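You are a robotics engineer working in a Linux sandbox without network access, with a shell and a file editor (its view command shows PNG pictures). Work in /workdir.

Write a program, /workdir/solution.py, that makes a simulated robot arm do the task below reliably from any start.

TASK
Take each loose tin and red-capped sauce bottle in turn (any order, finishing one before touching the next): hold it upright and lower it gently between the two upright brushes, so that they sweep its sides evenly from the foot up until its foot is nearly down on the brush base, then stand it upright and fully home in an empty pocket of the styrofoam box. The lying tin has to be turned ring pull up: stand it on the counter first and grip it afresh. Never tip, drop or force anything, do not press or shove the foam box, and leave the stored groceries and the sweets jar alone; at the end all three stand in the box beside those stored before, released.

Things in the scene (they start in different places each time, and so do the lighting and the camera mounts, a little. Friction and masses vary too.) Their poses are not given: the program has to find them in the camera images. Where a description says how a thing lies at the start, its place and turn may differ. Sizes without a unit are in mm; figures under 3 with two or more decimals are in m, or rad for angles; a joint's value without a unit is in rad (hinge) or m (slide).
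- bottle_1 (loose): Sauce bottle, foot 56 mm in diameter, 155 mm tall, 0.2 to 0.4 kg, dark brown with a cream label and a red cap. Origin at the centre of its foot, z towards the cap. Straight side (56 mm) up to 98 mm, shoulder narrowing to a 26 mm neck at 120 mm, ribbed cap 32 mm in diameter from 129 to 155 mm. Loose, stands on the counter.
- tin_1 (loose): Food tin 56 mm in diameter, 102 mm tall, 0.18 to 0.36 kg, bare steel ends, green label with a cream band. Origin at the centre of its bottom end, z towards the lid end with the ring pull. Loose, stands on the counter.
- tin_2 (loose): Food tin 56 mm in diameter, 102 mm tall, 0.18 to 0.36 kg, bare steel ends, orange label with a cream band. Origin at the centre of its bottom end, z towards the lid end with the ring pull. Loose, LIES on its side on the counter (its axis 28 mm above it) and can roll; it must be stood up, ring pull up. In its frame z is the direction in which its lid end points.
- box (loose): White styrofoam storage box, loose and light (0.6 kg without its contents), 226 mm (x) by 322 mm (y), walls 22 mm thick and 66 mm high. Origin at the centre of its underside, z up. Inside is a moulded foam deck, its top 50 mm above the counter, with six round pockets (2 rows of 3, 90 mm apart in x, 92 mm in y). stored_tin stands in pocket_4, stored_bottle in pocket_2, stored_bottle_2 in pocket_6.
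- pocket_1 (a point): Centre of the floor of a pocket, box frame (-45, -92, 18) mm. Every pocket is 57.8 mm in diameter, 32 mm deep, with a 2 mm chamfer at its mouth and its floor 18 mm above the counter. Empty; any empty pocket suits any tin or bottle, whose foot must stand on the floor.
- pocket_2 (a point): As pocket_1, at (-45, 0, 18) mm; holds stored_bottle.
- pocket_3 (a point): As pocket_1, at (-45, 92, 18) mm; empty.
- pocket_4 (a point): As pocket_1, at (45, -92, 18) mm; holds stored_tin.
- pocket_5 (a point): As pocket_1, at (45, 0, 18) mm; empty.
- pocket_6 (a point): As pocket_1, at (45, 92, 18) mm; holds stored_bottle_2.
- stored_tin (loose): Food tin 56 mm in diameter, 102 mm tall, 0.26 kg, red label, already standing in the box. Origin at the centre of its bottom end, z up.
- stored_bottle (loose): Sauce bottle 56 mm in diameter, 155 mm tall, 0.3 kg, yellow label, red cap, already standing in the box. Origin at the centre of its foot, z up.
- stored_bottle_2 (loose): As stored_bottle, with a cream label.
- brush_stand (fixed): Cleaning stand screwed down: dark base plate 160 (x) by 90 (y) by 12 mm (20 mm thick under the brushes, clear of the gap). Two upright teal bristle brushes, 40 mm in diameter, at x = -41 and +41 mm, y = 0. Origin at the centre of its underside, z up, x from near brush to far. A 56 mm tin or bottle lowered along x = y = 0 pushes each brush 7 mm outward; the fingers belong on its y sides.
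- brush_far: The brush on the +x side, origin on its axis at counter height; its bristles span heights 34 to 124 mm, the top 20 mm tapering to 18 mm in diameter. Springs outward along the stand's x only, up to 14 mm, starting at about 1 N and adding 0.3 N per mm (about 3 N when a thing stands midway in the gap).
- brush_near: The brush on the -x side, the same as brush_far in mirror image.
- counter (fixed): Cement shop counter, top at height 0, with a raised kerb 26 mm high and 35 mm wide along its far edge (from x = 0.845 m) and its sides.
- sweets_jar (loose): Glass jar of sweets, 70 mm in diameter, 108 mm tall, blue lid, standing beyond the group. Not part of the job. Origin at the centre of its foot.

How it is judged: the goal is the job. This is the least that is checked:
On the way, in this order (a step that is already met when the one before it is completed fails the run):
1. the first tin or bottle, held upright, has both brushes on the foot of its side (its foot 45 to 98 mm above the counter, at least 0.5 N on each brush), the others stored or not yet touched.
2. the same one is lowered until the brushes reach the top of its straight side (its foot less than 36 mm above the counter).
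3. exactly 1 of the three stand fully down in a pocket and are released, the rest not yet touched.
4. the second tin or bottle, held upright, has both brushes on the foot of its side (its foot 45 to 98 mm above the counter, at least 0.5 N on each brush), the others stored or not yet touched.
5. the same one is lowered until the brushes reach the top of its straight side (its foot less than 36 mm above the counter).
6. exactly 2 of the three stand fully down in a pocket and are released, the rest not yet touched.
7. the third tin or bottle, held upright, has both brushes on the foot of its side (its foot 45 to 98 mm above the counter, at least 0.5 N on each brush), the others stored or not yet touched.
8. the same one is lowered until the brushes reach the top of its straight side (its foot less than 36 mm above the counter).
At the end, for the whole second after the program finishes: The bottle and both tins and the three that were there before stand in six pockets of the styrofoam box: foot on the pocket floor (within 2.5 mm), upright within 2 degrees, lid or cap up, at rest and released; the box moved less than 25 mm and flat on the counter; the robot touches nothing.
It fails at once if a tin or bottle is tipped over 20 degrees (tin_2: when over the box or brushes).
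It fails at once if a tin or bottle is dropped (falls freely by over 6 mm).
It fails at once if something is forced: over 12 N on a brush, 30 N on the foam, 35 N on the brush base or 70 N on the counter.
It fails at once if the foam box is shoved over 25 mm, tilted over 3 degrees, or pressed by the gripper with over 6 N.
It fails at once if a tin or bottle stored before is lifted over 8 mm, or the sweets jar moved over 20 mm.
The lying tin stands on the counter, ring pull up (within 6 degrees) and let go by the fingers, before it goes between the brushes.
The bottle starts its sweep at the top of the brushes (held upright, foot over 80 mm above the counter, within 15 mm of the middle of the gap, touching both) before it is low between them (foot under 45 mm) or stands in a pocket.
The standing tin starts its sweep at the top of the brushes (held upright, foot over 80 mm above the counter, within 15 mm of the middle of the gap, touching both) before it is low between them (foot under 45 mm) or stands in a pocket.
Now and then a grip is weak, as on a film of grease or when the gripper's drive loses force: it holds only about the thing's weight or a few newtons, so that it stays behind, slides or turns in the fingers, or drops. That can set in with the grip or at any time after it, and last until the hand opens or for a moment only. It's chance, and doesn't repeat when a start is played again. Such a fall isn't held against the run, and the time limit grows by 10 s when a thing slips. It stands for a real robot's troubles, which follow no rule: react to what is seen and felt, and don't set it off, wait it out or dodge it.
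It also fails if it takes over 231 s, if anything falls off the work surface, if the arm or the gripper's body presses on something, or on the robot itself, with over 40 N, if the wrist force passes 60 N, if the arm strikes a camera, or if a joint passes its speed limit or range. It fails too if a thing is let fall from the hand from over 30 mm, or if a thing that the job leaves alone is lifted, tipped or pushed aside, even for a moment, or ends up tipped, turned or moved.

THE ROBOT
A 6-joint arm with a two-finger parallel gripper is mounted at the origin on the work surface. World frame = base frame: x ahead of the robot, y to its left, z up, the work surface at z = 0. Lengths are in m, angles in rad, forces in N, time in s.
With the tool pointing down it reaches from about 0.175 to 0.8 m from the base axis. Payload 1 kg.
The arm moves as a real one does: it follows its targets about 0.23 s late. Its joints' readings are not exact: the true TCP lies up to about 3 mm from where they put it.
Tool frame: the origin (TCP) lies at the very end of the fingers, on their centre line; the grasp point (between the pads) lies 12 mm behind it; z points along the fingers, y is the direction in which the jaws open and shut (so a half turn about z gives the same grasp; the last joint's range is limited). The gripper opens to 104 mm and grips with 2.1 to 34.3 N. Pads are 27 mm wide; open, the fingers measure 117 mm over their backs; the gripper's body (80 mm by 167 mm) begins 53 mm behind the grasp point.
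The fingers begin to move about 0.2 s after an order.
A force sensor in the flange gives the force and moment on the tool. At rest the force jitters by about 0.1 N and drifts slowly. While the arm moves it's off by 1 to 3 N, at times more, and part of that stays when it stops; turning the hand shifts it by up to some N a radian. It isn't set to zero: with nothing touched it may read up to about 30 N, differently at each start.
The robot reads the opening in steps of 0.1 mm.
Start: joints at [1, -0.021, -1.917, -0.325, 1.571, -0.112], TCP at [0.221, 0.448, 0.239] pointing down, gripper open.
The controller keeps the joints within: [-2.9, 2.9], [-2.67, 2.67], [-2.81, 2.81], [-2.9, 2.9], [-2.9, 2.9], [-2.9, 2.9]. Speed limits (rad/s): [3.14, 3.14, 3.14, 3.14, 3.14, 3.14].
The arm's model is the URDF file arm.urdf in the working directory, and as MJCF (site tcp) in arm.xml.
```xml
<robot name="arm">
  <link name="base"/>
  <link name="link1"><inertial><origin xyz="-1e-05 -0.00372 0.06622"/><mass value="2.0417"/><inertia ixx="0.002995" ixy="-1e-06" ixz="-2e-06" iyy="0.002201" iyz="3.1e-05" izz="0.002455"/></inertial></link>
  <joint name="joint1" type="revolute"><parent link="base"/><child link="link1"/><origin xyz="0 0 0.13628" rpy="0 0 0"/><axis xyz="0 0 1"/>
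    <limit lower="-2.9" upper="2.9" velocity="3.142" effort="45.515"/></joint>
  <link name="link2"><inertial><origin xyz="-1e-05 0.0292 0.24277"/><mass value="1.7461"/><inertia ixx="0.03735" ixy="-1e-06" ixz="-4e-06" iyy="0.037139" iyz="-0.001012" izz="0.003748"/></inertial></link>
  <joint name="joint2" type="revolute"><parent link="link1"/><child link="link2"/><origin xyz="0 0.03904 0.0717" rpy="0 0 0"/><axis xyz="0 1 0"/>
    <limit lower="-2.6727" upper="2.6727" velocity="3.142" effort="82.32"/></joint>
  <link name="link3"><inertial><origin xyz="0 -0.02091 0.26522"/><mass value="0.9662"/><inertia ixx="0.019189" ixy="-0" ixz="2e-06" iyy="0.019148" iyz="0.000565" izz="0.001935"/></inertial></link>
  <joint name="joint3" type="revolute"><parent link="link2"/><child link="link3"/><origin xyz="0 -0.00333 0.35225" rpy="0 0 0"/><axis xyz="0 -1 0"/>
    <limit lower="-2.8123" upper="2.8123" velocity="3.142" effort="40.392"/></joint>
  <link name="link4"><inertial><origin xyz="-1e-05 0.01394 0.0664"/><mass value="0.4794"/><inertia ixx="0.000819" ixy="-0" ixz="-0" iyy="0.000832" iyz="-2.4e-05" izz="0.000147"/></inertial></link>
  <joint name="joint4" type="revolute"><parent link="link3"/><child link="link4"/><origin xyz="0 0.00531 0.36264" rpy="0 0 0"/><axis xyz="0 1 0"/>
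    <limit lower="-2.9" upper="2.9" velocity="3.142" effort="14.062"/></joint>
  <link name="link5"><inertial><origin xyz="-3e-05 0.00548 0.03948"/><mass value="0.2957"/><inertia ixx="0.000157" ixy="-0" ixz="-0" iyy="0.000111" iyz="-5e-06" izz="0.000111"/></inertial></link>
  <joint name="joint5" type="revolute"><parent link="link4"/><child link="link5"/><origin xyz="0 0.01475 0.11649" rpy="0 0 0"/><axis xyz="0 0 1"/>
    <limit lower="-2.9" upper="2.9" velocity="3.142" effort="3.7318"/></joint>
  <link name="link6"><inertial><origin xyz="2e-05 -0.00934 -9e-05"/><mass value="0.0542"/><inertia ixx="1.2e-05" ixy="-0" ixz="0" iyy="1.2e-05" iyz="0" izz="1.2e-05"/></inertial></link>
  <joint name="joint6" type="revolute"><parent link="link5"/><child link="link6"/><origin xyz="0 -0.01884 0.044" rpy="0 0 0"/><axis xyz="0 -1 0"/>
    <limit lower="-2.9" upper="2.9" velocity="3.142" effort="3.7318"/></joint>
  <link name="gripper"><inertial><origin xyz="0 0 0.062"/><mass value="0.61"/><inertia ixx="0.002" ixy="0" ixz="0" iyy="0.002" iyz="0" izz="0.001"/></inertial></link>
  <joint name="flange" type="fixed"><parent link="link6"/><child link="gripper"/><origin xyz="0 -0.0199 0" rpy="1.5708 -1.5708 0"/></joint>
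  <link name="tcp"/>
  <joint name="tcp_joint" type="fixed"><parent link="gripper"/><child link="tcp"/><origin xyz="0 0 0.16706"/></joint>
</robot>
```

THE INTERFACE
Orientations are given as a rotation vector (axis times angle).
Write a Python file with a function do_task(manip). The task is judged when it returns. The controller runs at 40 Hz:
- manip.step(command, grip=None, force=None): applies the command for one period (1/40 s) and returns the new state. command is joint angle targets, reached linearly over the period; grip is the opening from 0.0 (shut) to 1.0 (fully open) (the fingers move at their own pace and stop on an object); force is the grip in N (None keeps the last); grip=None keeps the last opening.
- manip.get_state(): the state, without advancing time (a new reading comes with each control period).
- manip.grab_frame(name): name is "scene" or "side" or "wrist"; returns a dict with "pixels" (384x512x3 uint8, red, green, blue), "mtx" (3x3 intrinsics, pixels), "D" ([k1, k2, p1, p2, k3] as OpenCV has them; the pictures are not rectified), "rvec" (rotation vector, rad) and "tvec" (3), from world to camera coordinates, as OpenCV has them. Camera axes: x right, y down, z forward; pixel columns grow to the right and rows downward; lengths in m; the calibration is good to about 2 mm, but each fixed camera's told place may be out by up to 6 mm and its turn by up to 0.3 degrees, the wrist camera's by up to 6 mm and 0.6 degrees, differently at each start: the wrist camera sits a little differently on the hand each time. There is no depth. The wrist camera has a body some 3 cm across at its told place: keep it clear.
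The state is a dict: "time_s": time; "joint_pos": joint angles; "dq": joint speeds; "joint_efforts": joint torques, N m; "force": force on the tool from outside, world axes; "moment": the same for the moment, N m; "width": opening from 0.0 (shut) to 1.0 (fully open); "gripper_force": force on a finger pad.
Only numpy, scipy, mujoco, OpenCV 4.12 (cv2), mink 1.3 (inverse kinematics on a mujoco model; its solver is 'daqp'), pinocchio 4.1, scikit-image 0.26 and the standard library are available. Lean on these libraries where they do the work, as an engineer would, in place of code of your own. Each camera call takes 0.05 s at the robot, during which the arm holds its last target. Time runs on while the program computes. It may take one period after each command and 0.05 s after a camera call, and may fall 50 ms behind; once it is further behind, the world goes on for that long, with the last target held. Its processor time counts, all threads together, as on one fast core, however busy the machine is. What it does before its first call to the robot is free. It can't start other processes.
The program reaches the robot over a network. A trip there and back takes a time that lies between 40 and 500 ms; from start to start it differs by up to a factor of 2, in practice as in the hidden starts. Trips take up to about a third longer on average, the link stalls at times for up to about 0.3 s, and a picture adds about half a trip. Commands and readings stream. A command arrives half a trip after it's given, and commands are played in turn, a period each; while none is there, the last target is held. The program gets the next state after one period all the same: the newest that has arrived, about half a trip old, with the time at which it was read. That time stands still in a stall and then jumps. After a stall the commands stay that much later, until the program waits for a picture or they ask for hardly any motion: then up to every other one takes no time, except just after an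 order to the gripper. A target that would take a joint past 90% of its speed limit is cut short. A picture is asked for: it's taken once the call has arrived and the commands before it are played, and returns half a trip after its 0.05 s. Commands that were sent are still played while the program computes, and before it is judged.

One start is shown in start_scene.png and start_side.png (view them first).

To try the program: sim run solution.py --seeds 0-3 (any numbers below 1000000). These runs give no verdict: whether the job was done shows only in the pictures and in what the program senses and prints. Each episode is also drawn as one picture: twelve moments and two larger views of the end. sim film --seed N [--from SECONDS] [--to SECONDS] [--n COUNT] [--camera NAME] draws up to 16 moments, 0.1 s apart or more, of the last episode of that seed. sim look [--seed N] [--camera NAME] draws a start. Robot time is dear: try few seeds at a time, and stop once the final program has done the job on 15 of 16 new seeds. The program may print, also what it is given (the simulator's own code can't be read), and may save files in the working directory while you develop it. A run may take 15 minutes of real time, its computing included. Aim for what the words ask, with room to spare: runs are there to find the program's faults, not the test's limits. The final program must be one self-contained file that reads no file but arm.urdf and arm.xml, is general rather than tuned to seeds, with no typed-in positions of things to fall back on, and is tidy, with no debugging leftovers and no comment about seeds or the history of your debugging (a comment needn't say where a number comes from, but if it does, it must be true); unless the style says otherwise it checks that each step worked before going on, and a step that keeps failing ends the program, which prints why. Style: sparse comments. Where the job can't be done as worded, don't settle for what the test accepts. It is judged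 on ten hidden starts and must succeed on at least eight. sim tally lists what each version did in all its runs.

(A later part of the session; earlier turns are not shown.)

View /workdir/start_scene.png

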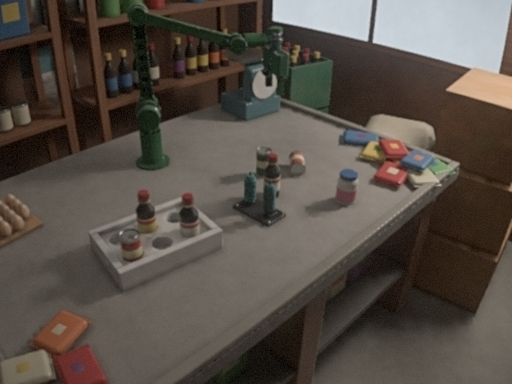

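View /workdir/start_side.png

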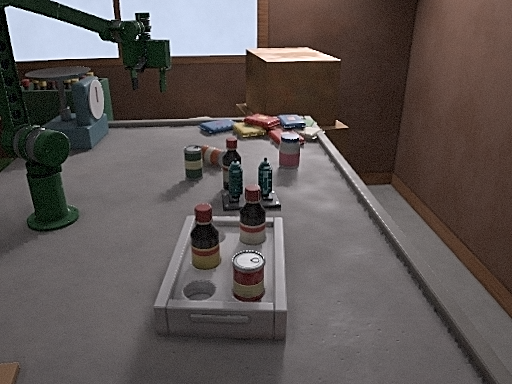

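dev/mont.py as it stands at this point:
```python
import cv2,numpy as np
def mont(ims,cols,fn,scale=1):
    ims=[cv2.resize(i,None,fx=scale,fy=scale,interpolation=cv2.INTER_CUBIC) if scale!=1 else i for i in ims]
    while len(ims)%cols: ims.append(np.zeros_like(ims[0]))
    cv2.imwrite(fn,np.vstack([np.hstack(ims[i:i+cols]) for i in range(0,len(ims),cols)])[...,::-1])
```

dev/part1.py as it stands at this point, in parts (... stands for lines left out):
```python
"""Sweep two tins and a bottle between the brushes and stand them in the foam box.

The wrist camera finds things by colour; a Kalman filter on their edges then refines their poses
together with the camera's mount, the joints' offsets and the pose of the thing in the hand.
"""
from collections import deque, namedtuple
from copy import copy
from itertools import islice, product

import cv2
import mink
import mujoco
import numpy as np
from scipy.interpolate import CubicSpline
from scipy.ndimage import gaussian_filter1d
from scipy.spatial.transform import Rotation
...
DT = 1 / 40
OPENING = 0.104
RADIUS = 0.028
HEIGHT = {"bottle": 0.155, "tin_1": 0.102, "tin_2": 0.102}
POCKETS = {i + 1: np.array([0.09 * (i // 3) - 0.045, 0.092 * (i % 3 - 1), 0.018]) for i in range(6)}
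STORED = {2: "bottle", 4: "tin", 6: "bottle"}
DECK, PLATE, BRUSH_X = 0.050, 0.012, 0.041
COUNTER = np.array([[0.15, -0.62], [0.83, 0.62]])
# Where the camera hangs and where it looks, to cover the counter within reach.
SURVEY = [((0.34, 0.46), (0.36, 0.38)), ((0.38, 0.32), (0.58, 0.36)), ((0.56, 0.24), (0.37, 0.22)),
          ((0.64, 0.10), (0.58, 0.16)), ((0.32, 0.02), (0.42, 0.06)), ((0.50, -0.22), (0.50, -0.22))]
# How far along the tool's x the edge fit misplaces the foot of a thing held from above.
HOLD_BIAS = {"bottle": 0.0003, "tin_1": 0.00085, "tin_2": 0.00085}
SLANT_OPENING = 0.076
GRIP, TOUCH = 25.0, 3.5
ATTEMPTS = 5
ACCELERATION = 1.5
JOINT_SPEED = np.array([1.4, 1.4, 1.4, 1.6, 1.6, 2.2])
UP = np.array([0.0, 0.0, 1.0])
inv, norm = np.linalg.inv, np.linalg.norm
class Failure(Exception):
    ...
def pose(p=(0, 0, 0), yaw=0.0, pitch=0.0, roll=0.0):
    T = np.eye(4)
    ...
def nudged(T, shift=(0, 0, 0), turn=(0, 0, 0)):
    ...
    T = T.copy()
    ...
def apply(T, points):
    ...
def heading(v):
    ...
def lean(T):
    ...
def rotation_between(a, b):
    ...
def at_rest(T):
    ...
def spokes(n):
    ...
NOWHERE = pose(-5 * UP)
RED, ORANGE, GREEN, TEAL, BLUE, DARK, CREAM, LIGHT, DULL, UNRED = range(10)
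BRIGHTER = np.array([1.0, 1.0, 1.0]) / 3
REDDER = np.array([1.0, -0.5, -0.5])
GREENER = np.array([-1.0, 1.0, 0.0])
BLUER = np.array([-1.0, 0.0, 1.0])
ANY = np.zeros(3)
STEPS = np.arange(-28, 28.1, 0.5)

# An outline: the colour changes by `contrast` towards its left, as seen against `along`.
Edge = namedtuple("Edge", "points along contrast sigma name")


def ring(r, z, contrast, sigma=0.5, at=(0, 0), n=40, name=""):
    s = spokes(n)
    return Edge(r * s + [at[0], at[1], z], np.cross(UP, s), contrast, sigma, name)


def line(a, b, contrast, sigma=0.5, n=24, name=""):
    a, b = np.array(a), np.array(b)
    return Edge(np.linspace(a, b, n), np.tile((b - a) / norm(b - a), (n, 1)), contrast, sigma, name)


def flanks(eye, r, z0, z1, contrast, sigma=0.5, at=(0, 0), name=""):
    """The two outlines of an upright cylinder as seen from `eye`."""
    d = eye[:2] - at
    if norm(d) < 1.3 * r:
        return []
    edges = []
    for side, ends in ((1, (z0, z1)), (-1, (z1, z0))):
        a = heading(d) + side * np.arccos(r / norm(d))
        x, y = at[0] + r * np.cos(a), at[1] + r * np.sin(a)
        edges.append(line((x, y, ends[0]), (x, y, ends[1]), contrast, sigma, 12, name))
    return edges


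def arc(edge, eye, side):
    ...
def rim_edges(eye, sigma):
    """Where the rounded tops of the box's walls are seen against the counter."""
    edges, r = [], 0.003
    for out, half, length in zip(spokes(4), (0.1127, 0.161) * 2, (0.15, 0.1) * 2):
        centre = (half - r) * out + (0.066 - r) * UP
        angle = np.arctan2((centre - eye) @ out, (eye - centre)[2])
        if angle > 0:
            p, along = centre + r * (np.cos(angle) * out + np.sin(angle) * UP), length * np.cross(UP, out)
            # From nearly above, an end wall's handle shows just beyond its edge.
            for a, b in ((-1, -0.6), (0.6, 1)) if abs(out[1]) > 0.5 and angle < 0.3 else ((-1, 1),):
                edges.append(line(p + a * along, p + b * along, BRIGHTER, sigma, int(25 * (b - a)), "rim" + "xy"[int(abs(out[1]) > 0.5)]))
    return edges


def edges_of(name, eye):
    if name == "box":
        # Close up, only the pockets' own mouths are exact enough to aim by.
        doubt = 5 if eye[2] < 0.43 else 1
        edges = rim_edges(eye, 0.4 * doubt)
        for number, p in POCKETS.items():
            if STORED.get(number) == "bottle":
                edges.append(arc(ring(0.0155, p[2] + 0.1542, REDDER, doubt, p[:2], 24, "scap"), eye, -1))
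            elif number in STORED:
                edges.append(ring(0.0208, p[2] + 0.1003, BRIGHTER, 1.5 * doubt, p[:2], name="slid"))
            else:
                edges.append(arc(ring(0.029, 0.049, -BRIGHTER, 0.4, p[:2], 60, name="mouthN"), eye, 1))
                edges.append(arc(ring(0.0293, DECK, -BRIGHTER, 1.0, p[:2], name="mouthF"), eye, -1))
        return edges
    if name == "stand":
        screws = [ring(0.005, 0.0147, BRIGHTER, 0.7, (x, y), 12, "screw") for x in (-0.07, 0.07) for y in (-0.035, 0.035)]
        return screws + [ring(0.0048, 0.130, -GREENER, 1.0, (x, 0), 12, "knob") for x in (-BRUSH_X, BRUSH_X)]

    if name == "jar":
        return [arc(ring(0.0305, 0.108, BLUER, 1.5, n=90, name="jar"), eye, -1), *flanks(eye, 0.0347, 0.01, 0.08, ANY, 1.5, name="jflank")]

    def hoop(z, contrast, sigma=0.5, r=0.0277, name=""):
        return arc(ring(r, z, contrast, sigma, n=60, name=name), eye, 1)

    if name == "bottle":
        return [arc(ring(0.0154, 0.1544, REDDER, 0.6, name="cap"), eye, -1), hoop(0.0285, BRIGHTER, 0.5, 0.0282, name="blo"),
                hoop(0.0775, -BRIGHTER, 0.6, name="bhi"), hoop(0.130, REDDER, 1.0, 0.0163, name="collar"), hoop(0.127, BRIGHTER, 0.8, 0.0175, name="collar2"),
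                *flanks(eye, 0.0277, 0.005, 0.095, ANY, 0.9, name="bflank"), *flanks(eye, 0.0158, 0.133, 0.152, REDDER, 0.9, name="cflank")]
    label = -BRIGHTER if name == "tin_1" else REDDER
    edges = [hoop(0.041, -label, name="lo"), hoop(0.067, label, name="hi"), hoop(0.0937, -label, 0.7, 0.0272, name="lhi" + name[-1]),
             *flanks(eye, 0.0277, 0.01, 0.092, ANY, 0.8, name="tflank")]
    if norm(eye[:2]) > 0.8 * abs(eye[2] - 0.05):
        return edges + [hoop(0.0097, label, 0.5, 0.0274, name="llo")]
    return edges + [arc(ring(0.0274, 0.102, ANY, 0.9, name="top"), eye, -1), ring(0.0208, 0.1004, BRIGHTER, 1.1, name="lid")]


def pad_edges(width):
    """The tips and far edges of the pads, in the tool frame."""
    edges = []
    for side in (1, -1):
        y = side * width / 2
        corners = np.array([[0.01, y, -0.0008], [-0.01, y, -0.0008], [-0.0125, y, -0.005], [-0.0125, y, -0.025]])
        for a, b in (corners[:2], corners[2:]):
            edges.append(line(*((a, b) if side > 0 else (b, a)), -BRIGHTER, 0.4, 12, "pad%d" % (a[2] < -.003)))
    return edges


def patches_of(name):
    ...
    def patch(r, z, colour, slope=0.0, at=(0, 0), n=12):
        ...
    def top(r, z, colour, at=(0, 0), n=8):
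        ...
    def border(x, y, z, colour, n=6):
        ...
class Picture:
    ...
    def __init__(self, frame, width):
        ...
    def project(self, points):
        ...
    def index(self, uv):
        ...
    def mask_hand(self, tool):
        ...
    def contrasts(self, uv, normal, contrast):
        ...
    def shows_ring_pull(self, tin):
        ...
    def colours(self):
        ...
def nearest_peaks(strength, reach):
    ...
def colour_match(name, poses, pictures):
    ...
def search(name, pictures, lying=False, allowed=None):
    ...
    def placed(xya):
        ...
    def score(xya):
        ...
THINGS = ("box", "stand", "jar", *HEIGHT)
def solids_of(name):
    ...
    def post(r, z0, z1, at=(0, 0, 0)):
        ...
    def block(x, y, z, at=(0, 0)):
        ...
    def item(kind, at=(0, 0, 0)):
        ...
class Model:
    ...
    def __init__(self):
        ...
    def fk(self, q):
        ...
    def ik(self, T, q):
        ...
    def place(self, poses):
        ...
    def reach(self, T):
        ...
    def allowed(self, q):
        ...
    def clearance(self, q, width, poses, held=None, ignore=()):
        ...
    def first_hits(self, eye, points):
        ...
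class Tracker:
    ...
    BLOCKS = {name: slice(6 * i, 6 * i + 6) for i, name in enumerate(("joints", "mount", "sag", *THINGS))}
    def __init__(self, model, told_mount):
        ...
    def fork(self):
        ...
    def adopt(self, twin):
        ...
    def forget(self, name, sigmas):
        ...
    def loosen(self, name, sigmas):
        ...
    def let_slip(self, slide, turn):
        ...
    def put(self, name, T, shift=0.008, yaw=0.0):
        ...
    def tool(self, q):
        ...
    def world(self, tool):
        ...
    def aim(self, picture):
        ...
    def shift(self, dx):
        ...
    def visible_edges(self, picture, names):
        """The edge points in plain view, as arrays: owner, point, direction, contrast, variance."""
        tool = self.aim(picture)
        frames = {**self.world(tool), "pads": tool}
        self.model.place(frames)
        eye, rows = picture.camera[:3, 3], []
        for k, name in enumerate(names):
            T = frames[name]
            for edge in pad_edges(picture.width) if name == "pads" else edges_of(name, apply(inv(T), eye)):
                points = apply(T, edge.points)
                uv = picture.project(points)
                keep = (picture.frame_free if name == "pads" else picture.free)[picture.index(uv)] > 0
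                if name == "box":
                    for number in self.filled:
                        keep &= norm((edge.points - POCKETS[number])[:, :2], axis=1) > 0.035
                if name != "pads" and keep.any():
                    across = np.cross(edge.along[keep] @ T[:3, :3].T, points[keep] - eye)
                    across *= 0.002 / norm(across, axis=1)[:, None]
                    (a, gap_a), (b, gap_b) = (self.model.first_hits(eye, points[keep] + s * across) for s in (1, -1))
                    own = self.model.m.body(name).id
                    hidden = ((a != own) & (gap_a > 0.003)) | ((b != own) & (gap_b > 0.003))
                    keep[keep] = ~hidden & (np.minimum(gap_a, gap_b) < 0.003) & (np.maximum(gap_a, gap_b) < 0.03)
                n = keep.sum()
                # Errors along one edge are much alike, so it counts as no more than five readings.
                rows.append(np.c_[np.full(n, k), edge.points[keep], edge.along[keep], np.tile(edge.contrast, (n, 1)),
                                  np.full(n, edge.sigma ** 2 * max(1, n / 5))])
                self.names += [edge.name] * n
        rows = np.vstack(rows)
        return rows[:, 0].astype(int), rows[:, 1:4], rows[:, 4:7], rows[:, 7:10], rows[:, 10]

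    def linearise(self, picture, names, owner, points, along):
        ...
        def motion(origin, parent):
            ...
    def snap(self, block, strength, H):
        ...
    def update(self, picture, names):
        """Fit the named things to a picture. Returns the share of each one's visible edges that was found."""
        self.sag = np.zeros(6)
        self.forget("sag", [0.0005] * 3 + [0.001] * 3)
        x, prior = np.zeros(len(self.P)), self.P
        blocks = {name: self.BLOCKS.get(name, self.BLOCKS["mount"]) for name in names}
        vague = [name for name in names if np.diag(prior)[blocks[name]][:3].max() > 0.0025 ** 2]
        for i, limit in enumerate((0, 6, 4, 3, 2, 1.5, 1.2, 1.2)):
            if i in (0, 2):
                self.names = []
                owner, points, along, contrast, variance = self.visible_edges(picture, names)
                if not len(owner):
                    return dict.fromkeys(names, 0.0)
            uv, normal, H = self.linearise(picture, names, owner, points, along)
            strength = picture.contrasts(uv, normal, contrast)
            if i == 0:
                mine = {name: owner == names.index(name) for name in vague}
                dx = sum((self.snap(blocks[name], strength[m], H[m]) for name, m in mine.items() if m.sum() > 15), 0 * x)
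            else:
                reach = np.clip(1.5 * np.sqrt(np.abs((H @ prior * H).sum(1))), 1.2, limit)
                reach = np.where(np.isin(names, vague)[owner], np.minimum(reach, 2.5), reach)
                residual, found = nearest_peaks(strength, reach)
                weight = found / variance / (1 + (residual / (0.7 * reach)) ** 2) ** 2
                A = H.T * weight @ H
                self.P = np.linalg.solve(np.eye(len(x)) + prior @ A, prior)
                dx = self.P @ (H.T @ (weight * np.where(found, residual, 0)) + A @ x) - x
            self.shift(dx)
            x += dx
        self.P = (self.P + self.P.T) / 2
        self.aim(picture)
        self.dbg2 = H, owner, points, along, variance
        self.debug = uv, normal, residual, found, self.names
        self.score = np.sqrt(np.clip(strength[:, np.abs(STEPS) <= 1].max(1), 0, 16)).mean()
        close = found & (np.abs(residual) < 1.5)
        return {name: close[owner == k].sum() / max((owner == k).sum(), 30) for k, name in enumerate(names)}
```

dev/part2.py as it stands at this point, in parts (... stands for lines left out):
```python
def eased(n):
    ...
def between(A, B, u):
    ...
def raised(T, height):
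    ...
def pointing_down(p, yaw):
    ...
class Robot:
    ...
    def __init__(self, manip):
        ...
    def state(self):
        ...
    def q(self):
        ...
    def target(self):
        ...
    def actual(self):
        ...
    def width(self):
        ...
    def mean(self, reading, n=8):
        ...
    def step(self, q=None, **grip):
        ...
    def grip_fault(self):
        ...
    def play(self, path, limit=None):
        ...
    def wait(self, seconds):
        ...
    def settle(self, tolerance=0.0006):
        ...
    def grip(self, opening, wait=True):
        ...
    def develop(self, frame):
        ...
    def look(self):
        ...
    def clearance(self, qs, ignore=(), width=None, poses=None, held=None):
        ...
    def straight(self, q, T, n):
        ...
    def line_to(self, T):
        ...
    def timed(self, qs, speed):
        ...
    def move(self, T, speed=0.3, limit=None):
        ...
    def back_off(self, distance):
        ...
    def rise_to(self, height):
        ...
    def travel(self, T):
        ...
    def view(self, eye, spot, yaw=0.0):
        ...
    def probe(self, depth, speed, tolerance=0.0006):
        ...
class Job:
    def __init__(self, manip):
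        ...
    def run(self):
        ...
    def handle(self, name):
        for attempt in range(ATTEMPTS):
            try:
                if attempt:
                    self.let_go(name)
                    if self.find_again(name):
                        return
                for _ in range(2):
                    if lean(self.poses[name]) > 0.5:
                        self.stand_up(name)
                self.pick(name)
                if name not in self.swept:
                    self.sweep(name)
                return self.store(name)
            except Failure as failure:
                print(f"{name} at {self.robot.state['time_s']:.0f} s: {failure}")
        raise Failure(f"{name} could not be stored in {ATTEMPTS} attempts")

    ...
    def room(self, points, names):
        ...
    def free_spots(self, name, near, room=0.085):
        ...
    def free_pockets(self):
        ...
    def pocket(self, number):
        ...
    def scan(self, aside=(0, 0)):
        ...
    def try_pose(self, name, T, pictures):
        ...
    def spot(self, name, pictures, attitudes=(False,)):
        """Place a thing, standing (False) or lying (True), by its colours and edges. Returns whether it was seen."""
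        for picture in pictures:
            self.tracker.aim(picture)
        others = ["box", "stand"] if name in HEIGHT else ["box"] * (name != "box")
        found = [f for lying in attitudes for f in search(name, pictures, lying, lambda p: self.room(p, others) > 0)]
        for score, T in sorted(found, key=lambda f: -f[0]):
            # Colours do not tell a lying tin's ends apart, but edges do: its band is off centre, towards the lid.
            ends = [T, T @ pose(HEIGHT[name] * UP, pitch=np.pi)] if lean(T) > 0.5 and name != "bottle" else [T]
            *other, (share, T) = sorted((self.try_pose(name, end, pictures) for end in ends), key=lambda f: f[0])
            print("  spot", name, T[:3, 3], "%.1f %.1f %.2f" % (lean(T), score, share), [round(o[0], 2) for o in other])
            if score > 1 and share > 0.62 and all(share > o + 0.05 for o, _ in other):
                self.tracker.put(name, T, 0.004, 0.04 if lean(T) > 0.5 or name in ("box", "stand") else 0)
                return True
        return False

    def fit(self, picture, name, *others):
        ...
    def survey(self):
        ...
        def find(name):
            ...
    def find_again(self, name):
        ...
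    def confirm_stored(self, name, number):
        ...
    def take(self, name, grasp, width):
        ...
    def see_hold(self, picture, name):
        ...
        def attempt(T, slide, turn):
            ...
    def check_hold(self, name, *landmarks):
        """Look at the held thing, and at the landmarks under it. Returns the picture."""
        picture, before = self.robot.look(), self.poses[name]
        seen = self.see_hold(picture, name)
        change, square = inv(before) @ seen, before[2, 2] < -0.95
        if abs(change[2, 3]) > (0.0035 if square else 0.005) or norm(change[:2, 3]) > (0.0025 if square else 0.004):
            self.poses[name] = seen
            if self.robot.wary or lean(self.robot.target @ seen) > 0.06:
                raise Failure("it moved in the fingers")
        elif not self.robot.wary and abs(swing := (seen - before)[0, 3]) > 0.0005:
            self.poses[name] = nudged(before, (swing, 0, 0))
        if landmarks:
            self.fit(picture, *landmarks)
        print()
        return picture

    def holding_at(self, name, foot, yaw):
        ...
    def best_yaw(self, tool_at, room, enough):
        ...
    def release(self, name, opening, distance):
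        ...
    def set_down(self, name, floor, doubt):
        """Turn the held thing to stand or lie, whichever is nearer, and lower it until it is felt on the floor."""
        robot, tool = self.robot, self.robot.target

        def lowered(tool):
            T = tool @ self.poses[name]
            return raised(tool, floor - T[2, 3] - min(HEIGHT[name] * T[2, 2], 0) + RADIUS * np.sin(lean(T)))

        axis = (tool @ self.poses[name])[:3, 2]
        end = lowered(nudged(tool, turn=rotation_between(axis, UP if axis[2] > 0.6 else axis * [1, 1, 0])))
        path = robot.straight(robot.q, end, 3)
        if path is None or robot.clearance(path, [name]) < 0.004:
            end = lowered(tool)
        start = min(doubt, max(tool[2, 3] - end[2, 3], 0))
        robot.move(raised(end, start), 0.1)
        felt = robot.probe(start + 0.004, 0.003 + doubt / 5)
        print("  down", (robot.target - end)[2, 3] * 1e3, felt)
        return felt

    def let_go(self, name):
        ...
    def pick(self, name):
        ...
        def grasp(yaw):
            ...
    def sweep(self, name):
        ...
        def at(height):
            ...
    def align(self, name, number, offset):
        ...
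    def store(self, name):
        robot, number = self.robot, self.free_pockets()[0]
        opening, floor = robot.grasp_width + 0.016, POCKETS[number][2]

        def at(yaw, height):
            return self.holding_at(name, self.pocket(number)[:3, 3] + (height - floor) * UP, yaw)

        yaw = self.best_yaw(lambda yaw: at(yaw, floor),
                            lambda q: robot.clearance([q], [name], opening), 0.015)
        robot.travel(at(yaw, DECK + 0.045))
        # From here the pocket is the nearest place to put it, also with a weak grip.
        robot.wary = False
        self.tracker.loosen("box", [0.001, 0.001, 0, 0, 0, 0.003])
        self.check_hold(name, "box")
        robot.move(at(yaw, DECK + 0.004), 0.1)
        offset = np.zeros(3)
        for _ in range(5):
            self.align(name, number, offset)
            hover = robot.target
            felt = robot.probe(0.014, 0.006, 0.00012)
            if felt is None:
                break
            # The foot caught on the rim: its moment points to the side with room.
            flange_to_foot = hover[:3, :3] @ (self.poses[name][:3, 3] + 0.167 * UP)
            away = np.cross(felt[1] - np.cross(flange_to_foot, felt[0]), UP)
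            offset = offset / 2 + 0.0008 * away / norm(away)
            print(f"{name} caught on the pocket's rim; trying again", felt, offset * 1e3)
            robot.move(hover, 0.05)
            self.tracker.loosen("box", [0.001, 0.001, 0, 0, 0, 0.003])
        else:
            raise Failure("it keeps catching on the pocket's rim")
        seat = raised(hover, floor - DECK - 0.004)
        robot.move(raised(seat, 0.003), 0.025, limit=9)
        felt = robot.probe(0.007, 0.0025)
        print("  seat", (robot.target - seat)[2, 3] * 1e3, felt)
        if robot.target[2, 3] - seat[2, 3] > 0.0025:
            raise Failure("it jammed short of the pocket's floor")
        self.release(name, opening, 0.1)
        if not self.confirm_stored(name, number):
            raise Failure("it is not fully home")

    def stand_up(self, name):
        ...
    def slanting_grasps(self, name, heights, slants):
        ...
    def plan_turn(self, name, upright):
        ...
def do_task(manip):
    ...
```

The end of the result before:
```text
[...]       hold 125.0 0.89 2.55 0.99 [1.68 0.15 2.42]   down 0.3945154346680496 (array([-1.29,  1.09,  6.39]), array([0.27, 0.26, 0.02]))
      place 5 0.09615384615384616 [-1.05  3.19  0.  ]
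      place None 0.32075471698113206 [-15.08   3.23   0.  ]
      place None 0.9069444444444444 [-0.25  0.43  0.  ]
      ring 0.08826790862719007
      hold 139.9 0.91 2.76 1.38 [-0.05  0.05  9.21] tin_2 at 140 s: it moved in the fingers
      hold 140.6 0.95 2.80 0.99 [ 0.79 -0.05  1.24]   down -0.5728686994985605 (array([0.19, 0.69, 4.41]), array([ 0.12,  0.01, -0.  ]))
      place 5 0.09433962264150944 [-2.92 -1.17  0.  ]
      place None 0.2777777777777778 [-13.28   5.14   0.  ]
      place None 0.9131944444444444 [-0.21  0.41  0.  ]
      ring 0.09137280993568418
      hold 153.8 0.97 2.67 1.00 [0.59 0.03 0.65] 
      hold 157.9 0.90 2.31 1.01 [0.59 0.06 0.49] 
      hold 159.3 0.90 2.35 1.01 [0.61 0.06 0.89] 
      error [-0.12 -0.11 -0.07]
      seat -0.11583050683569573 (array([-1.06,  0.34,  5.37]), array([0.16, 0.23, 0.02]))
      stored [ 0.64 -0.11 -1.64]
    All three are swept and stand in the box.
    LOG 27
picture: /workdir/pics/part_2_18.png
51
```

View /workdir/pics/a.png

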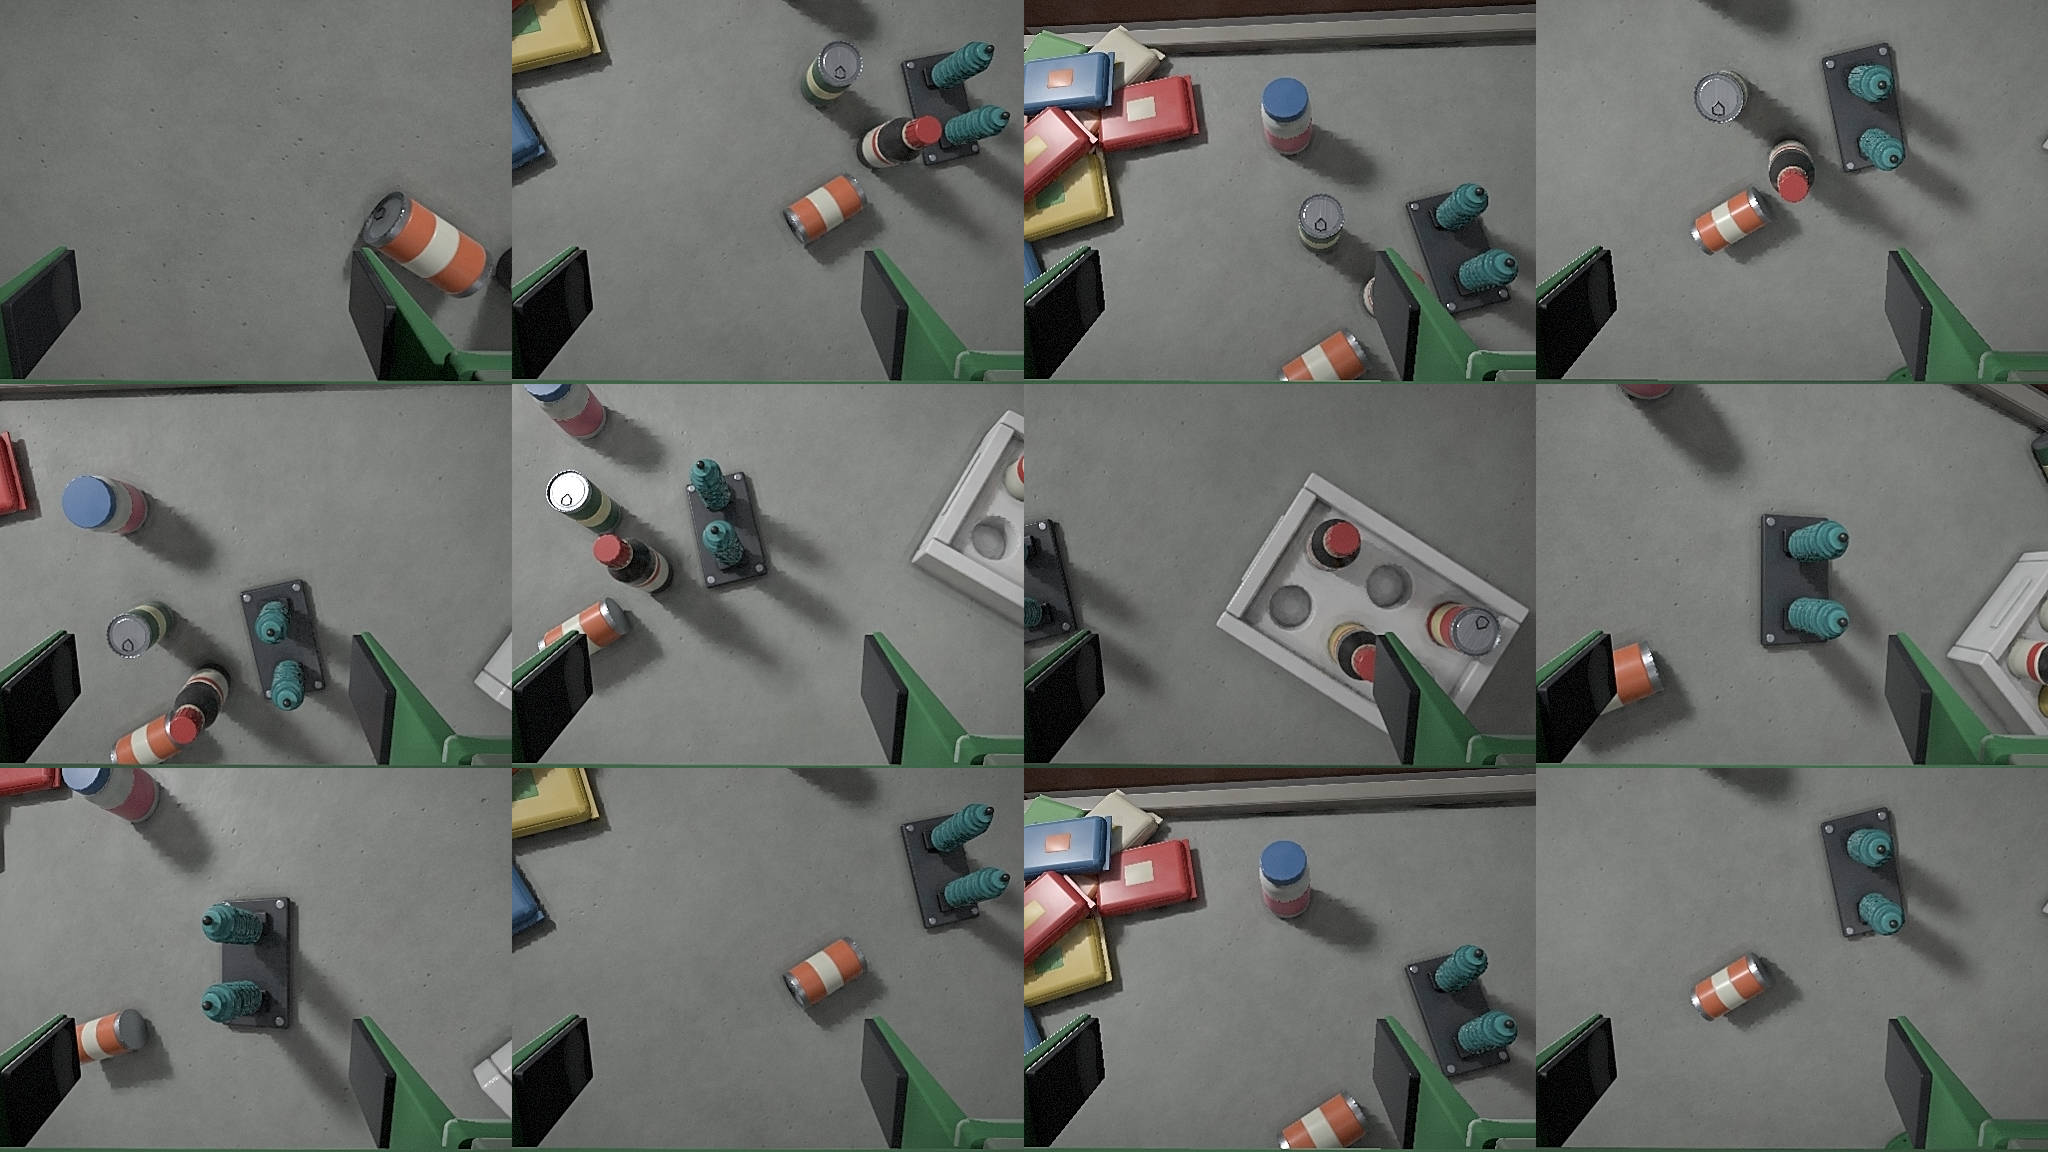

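```bash
cd /workdir; rm dev/faults.json; python3 - <<'E'
import re
def rep(a,b):
    global s
    assert s.count(a)==1,(a,s.count(a)); s=s.replace(a,b)
s=open('dev/part1.py').read()
rep("((0.50, -0.22), (0.50, -0.22))","((0.45, -0.25), (0.46, -0.25))")
rep("from copy import copy","from contextlib import suppress\nfrom copy import copy")
open('dev/part1.py','w').write(s)
s=open('dev/part2.py').read()
rep("if score > 1 and share > 0.62 and","if score > 1 and share > (0.62 if name in HEIGHT else 0.75) and")
rep('''        elif not self.robot.wary and abs(swing := (seen - before)[0, 3]) > 0.0005:
            self.poses[name] = nudged(before, (swing, 0, 0))
''','''        elif not self.robot.wary:
            creep = (seen - before)[:3, 3]
            self.poses[name] = nudged(before, creep * (np.abs(creep) > (0.0005, np.inf, 0.0016)))
''')
rep("robot.move(raised(seat, 0.003), 0.025, limit=9)","robot.move(raised(seat, 0.004), 0.025, limit=9)")
rep("robot.probe(0.007, 0.0025)","robot.probe(0.008, 0.0025)")
rep("seat[2, 3] > 0.0025:","seat[2, 3] > 0.0035:")
rep('''        raise Failure(f"{name} could not be stored''','''        with suppress(Failure):
            self.let_go(name)
        raise Failure(f"{name} could not be stored''')
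open('dev/part2.py','w').write(s)
E
cat > dev/build.py <<'E'
import re
s=open('dev/part1.py').read()+open('dev/part2.py').read()
def rep(a,b=''):
    global s
    assert s.count(a)==1,(a,s.count(a)); s=s.replace(a,b)
s=re.sub(r'^ +print\(("  .*)?\)\n','',s,flags=re.M)
rep('''trying again", felt, offset * 1e3)''','''trying again")''')
rep('"points along contrast sigma name"','"points along contrast sigma"')
s=s.replace('contrast, sigma, name)','contrast, sigma)').replace('sigma, 12, name)','sigma, 12)').replace(', name=""','').replace(', name=name','')
rep(', "rim" + "xy"[int(abs(out[1]) > 0.5)]'); rep(', "pad%d" % (a[2] < -.003)'); rep(', name="lhi" + name[-1]')
s=re.sub(r', name="\w+"\)',')',s); s=re.sub(r', "(scap|screw|knob)"\)',')',s)
rep('''                self.names += [edge.name] * n
''');rep('''                self.names = []
''');rep('''        self.dbg2 = H, owner, points, along, variance
        self.debug = uv, normal, residual, found, self.names
''')
rep('''        felt = robot.probe(start + 0.004, 0.003 + doubt / 5)
        return felt
''','''        return robot.probe(start + 0.004, 0.003 + doubt / 5)
''')
rep("felt = robot.probe(0.008, 0.0025)","robot.probe(0.008, 0.0025)")
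open('solution.py','w').write(s)
E
python3 dev/build.py; python3 -c "import solution"; python3 -m pyflakes solution.py; grep -n 'print\|name=' solution.py; awk 'length>125{print FILENAME": "FNR": "length}' solution.py; sed -n 1,215p solution.py
```

```bash
cd /workdir; cat > dev/sweepf.py <<'E'
import sys,pickle; sys.path.insert(0,'dev')
from lib import *
from mont import mont
np.set_printoptions(precision=1,suppress=True,linewidth=250)
m=Model(); ims=[]
for k in sys.argv[1:]:
    L=pickle.load(open('data/r_%s.pkl'%k,'rb')); F=L['fits']; S=[c for c in L['calls'] if c[0]=='step']
    for f in [f for f in F if f['held'] and f['names']==['stand']]:
        name=f['held']; rows=[]; St=f['poses']['stand']
        for c in S:
            if f['t']<c[1]['time_s']<f['t']+4.6:
                T=m.fk(c[1]['joint_pos']+f['offsets']); rows.append(np.r_[apply(inv(St),(T@f['poses'][name])[:3,3])*1e3,c[1]['force']@T[:3,:3]*(1,1,-1)])
        r=np.array(rows); r[:,3:]-=r[:4,3:].mean(0); w=r[(r[:,2]<105)]
        print(k,name,'max off-centre',np.abs(w[:,:2]).max(0),'lowest %.1f'%w[:,2].min(),'mean F',w[:,3:].mean(0),'max',np.abs(w[:,3:]).max(0))
        if k==sys.argv[1]:
            g=[x for x in F if x['t']>f['t']+3][0]; ims+=[f['frame']['pixels'],g['frame']['pixels']]
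mont(ims[::2]+ims[1::2],3,'pics/a.png')
E
python3 dev/sweepf.py 25 26 16 17
```

View /workdir/pics/a.png

```text
392:        spec.worldbody.add_geom(name="counter", type=shape.mjGEOM_PLANE, size=(2, 2, 1), group=1)
394:            body = spec.worldbody.add_body(name=name, mocap=True)
399:            spec.body(link).add_geom(name=link, type=shape.mjGEOM_CAPSULE, size=(r, 0, 0), fromto=ends, group=1)
400:        hand = spec.body("gripper").add_body(name="tool", pos=spec.site("tcp").pos)
401:        hand.add_geom(name="housing", type=shape.mjGEOM_BOX, size=(0.04, 0.0835, 0.05), pos=(0, 0, -0.115), group=1)
402:        hand.add_geom(name="camera", type=shape.mjGEOM_SPHERE, size=(0.028, 0, 0), pos=(0.068, 0.018, -0.146), group=1)
404:            hand.add_geom(name=f"finger{side}", type=shape.mjGEOM_BOX, size=(0.0135, 0.004, 0.0325),
873:        print("All three are swept and stand in the box.")
890:                print(f"{name} at {self.robot.state['time_s']:.0f} s: {failure}")
898:        """How far points are from the footprints of the named things."""
1220:            print(f"{name} caught on the pocket's rim; trying again")
1318:        print("Gave up:", failure)
solution.py: 328: 130
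solution.py: 346: 143
solution.py: 459: 128
solution.py: 594: 129
solution.py: 748: 130
solution.py: 765: 126
solution.py: 1294: 130
"""Sweep two tins and a bottle between the brushes and stand them in the foam box.

The wrist camera finds things by colour; a Kalman filter on their edges then refines their poses
together with the camera's mount, the joints' offsets and the pose of the thing in the hand.
"""
from collections import deque, namedtuple
from contextlib import suppress
from copy import copy
from itertools import islice, product

import cv2
import mink
import mujoco
import numpy as np
from scipy.interpolate import CubicSpline
from scipy.ndimage import gaussian_filter1d
from scipy.spatial.transform import Rotation

cv2.setNumThreads(1)

DT = 1 / 40
OPENING = 0.104
RADIUS = 0.028
HEIGHT = {"bottle": 0.155, "tin_1": 0.102, "tin_2": 0.102}
POCKETS = {i + 1: np.array([0.09 * (i // 3) - 0.045, 0.092 * (i % 3 - 1), 0.018]) for i in range(6)}
STORED = {2: "bottle", 4: "tin", 6: "bottle"}
DECK, PLATE, BRUSH_X = 0.050, 0.012, 0.041
COUNTER = np.array([[0.15, -0.62], [0.83, 0.62]])
# Where the camera hangs and where it looks, to cover the counter within reach.
SURVEY = [((0.34, 0.46), (0.36, 0.38)), ((0.38, 0.32), (0.58, 0.36)), ((0.56, 0.24), (0.37, 0.22)),
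          ((0.64, 0.10), (0.58, 0.16)), ((0.32, 0.02), (0.42, 0.06)), ((0.45, -0.25), (0.46, -0.25))]
# How far along the tool's x the edge fit misplaces the foot of a thing held from above.
HOLD_BIAS = {"bottle": 0.0003, "tin_1": 0.00085, "tin_2": 0.00085}
SLANT_OPENING = 0.076
GRIP, TOUCH = 25.0, 3.5
ATTEMPTS = 5
ACCELERATION = 1.5
JOINT_SPEED = np.array([1.4, 1.4, 1.4, 1.6, 1.6, 2.2])
UP = np.array([0.0, 0.0, 1.0])
inv, norm = np.linalg.inv, np.linalg.norm


class Failure(Exception):
    """A step did not work."""


def pose(p=(0, 0, 0), yaw=0.0, pitch=0.0, roll=0.0):
    T = np.eye(4)
    T[:3, :3] = Rotation.from_euler("ZYX", [yaw, pitch, roll]).as_matrix()
    T[:3, 3] = p
    return T


def nudged(T, shift=(0, 0, 0), turn=(0, 0, 0)):
    """T shifted, and turned about its own origin, along the axes of its parent."""
    T = T.copy()
    T[:3, :3] = Rotation.from_rotvec(turn).as_matrix() @ T[:3, :3]
    T[:3, 3] += shift
    return T


def apply(T, points):
    return np.asarray(points) @ T[:3, :3].T + T[:3, 3]


def heading(v):
    return np.arctan2(v[1], v[0])


def lean(T):
    return np.arccos(np.clip(T[2, 2], -1, 1))


def rotation_between(a, b):
    axis = np.cross(a, b)
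    return axis * np.arctan2(norm(axis), a @ b) / max(norm(axis), 1e-12)


def at_rest(T):
    """The nearest pose to T in which a tin or bottle stands or lies on the counter."""
    return pose((*T[:2, 3], 0)) if T[2, 2] > 0.7 else pose((*T[:2, 3], RADIUS), heading(T[:3, 2]), np.pi / 2)


def spokes(n):
    a = np.arange(n) * 2 * np.pi / n
    return np.c_[np.cos(a), np.sin(a), np.zeros(n)]


NOWHERE = pose(-5 * UP)


# ---------------------------------------------------------------- what things look like

RED, ORANGE, GREEN, TEAL, BLUE, DARK, CREAM, LIGHT, DULL, UNRED = range(10)
BRIGHTER = np.array([1.0, 1.0, 1.0]) / 3
REDDER = np.array([1.0, -0.5, -0.5])
GREENER = np.array([-1.0, 1.0, 0.0])
BLUER = np.array([-1.0, 0.0, 1.0])
ANY = np.zeros(3)
STEPS = np.arange(-28, 28.1, 0.5)

# An outline: the colour changes by `contrast` towards its left, as seen against `along`.
Edge = namedtuple("Edge", "points along contrast sigma")


def ring(r, z, contrast, sigma=0.5, at=(0, 0), n=40):
    s = spokes(n)
    return Edge(r * s + [at[0], at[1], z], np.cross(UP, s), contrast, sigma)


def line(a, b, contrast, sigma=0.5, n=24):
    a, b = np.array(a), np.array(b)
    return Edge(np.linspace(a, b, n), np.tile((b - a) / norm(b - a), (n, 1)), contrast, sigma)


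def flanks(eye, r, z0, z1, contrast, sigma=0.5, at=(0, 0)):
    """The two outlines of an upright cylinder as seen from `eye`."""
    d = eye[:2] - at
    if norm(d) < 1.3 * r:
        return []
    edges = []
    for side, ends in ((1, (z0, z1)), (-1, (z1, z0))):
        a = heading(d) + side * np.arccos(r / norm(d))
        x, y = at[0] + r * np.cos(a), at[1] + r * np.sin(a)
        edges.append(line((x, y, ends[0]), (x, y, ends[1]), contrast, sigma, 12))
    return edges


def arc(edge, eye, side):
    """The part of a ring that faces the eye (side 1) or is turned from it (side -1)."""
    sight = (eye - edge.points) / norm(eye - edge.points, axis=1)[:, None]
    keep = side * (np.cross(edge.along, UP) * sight).sum(1) > 0.03
    return edge._replace(points=edge.points[keep], along=edge.along[keep])


def rim_edges(eye, sigma):
    """Where the rounded tops of the box's walls are seen against the counter."""
    edges, r = [], 0.003
    for out, half, length in zip(spokes(4), (0.1127, 0.161) * 2, (0.15, 0.1) * 2):
        centre = (half - r) * out + (0.066 - r) * UP
        angle = np.arctan2((centre - eye) @ out, (eye - centre)[2])
        if angle > 0:
            p, along = centre + r * (np.cos(angle) * out + np.sin(angle) * UP), length * np.cross(UP, out)
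            # From nearly above, an end wall's handle shows just beyond its edge.
            for a, b in ((-1, -0.6), (0.6, 1)) if abs(out[1]) > 0.5 and angle < 0.3 else ((-1, 1),):
                edges.append(line(p + a * along, p + b * along, BRIGHTER, sigma, int(25 * (b - a))))
    return edges


def edges_of(name, eye):
    if name == "box":
        # Close up, only the pockets' own mouths are exact enough to aim by.
        doubt = 5 if eye[2] < 0.43 else 1
        edges = rim_edges(eye, 0.4 * doubt)
        for number, p in POCKETS.items():
            if STORED.get(number) == "bottle":
                edges.append(arc(ring(0.0155, p[2] + 0.1542, REDDER, doubt, p[:2], 24), eye, -1))
            elif number in STORED:
                edges.append(ring(0.0208, p[2] + 0.1003, BRIGHTER, 1.5 * doubt, p[:2]))
            else:
                edges.append(arc(ring(0.029, 0.049, -BRIGHTER, 0.4, p[:2], 60), eye, 1))
                edges.append(arc(ring(0.0293, DECK, -BRIGHTER, 1.0, p[:2]), eye, -1))
        return edges
    if name == "stand":
        screws = [ring(0.005, 0.0147, BRIGHTER, 0.7, (x, y), 12) for x in (-0.07, 0.07) for y in (-0.035, 0.035)]
        return screws + [ring(0.0048, 0.130, -GREENER, 1.0, (x, 0), 12) for x in (-BRUSH_X, BRUSH_X)]

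    if name == "jar":
        return [arc(ring(0.0305, 0.108, BLUER, 1.5, n=90), eye, -1), *flanks(eye, 0.0347, 0.01, 0.08, ANY, 1.5)]

    def hoop(z, contrast, sigma=0.5, r=0.0277):
        return arc(ring(r, z, contrast, sigma, n=60), eye, 1)

    if name == "bottle":
        return [arc(ring(0.0154, 0.1544, REDDER, 0.6), eye, -1), hoop(0.0285, BRIGHTER, 0.5, 0.0282),
                hoop(0.0775, -BRIGHTER, 0.6), hoop(0.130, REDDER, 1.0, 0.0163), hoop(0.127, BRIGHTER, 0.8, 0.0175),
                *flanks(eye, 0.0277, 0.005, 0.095, ANY, 0.9), *flanks(eye, 0.0158, 0.133, 0.152, REDDER, 0.9)]
    label = -BRIGHTER if name == "tin_1" else REDDER
    edges = [hoop(0.041, -label), hoop(0.067, label), hoop(0.0937, -label, 0.7, 0.0272),
             *flanks(eye, 0.0277, 0.01, 0.092, ANY, 0.8)]
    if norm(eye[:2]) > 0.8 * abs(eye[2] - 0.05):
        return edges + [hoop(0.0097, label, 0.5, 0.0274)]
    return edges + [arc(ring(0.0274, 0.102, ANY, 0.9), eye, -1), ring(0.0208, 0.1004, BRIGHTER, 1.1)]


def pad_edges(width):
    """The tips and far edges of the pads, in the tool frame."""
    edges = []
    for side in (1, -1):
        y = side * width / 2
        corners = np.array([[0.01, y, -0.0008], [-0.01, y, -0.0008], [-0.0125, y, -0.005], [-0.0125, y, -0.025]])
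        for a, b in (corners[:2], corners[2:]):
            edges.append(line(*((a, b) if side > 0 else (b, a)), -BRIGHTER, 0.4, 12))
    return edges


def patches_of(name):
    """Rows of (point, outward normal, colour) on a thing's surface."""
    def patch(r, z, colour, slope=0.0, at=(0, 0), n=12):
        s = spokes(n)
        return np.c_[r * s + [at[0], at[1], z], np.cos(slope) * s + np.sin(slope) * UP, np.full(n, colour)]

    def top(r, z, colour, at=(0, 0), n=8):
        return patch(r, z, colour, np.pi / 2, at, n)

    def border(x, y, z, colour, n=6):
        u = np.linspace(-1, 1, n)
        xy = [p for s in (-1, 1) for t in u for p in ((s * x, t * y), (t * x, s * y))]
        return np.array([(*p, z, *UP, colour) for p in xy])

    if name == "box":
        rows = [border(0.104, 0.152, 0.066, LIGHT), border(0.123, 0.171, 0.066, DULL)]
        rows += [top(0.011, 0.173, RED, POCKETS[i][:2], 12) for i in STORED if STORED[i] == "bottle"]
    elif name == "stand":
        rows = [top(r, z, TEAL, (x, 0)) for x in (-BRUSH_X, BRUSH_X) for r, z in ((0.009, 0.118), (0.015, 0.104))]
```

```text
25 bottle max off-centre [1.7 0.7] lowest 23.0 mean F [ 0.3 -0.   1.8] max [0.9 0.8 5.5]
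25 tin_1 max off-centre [1.4 0.2] lowest 23.0 mean F [-0.4 -0.2  1.8] max [1.1 0.9 4.9]
25 tin_2 max off-centre [1.4 0.1] lowest 23.0 mean F [-0.1  0.1  1.5] max [1.2 0.7 5.2]
26 bottle max off-centre [2.  0.7] lowest 23.0 mean F [-0.3  0.1  2.1] max [0.9 0.7 5.9]
26 tin_1 max off-centre [1.  2.8] lowest 23.0 mean F [-0.3  0.   1.5] max [1.2 0.8 4.8]
26 tin_2 max off-centre [0.9 2.4] lowest 23.0 mean F [-0.5  0.1  1.7] max [1.2 0.8 4. ]
16 bottle max off-centre [1.6 1.1] lowest 23.1 mean F [0.1 0.1 1.9] max [0.6 0.8 5.7]
16 tin_1 max off-centre [1.2 3.1] lowest 23.0 mean F [-0.2 -0.2  1.5] max [1.3 1.4 5. ]
16 tin_2 max off-centre [1.2 3.1] lowest 23.0 mean F [-0.3  0.3  1.6] max [1.2 1.  4.8]
17 bottle max off-centre [1.9 1.6] lowest 23.0 mean F [0.1 0.5 2.4] max [0.9 1.  6.1]
17 tin_1 max off-centre [1.4 0.3] lowest 23.0 mean F [-0.4  0.2  2.3] max [1.3 1.  5.3]
17 tin_2 max off-centre [1.4 0.1] lowest 23.0 mean F [-0.5 -0.   2.3] max [1.1 0.9 5.5]
```

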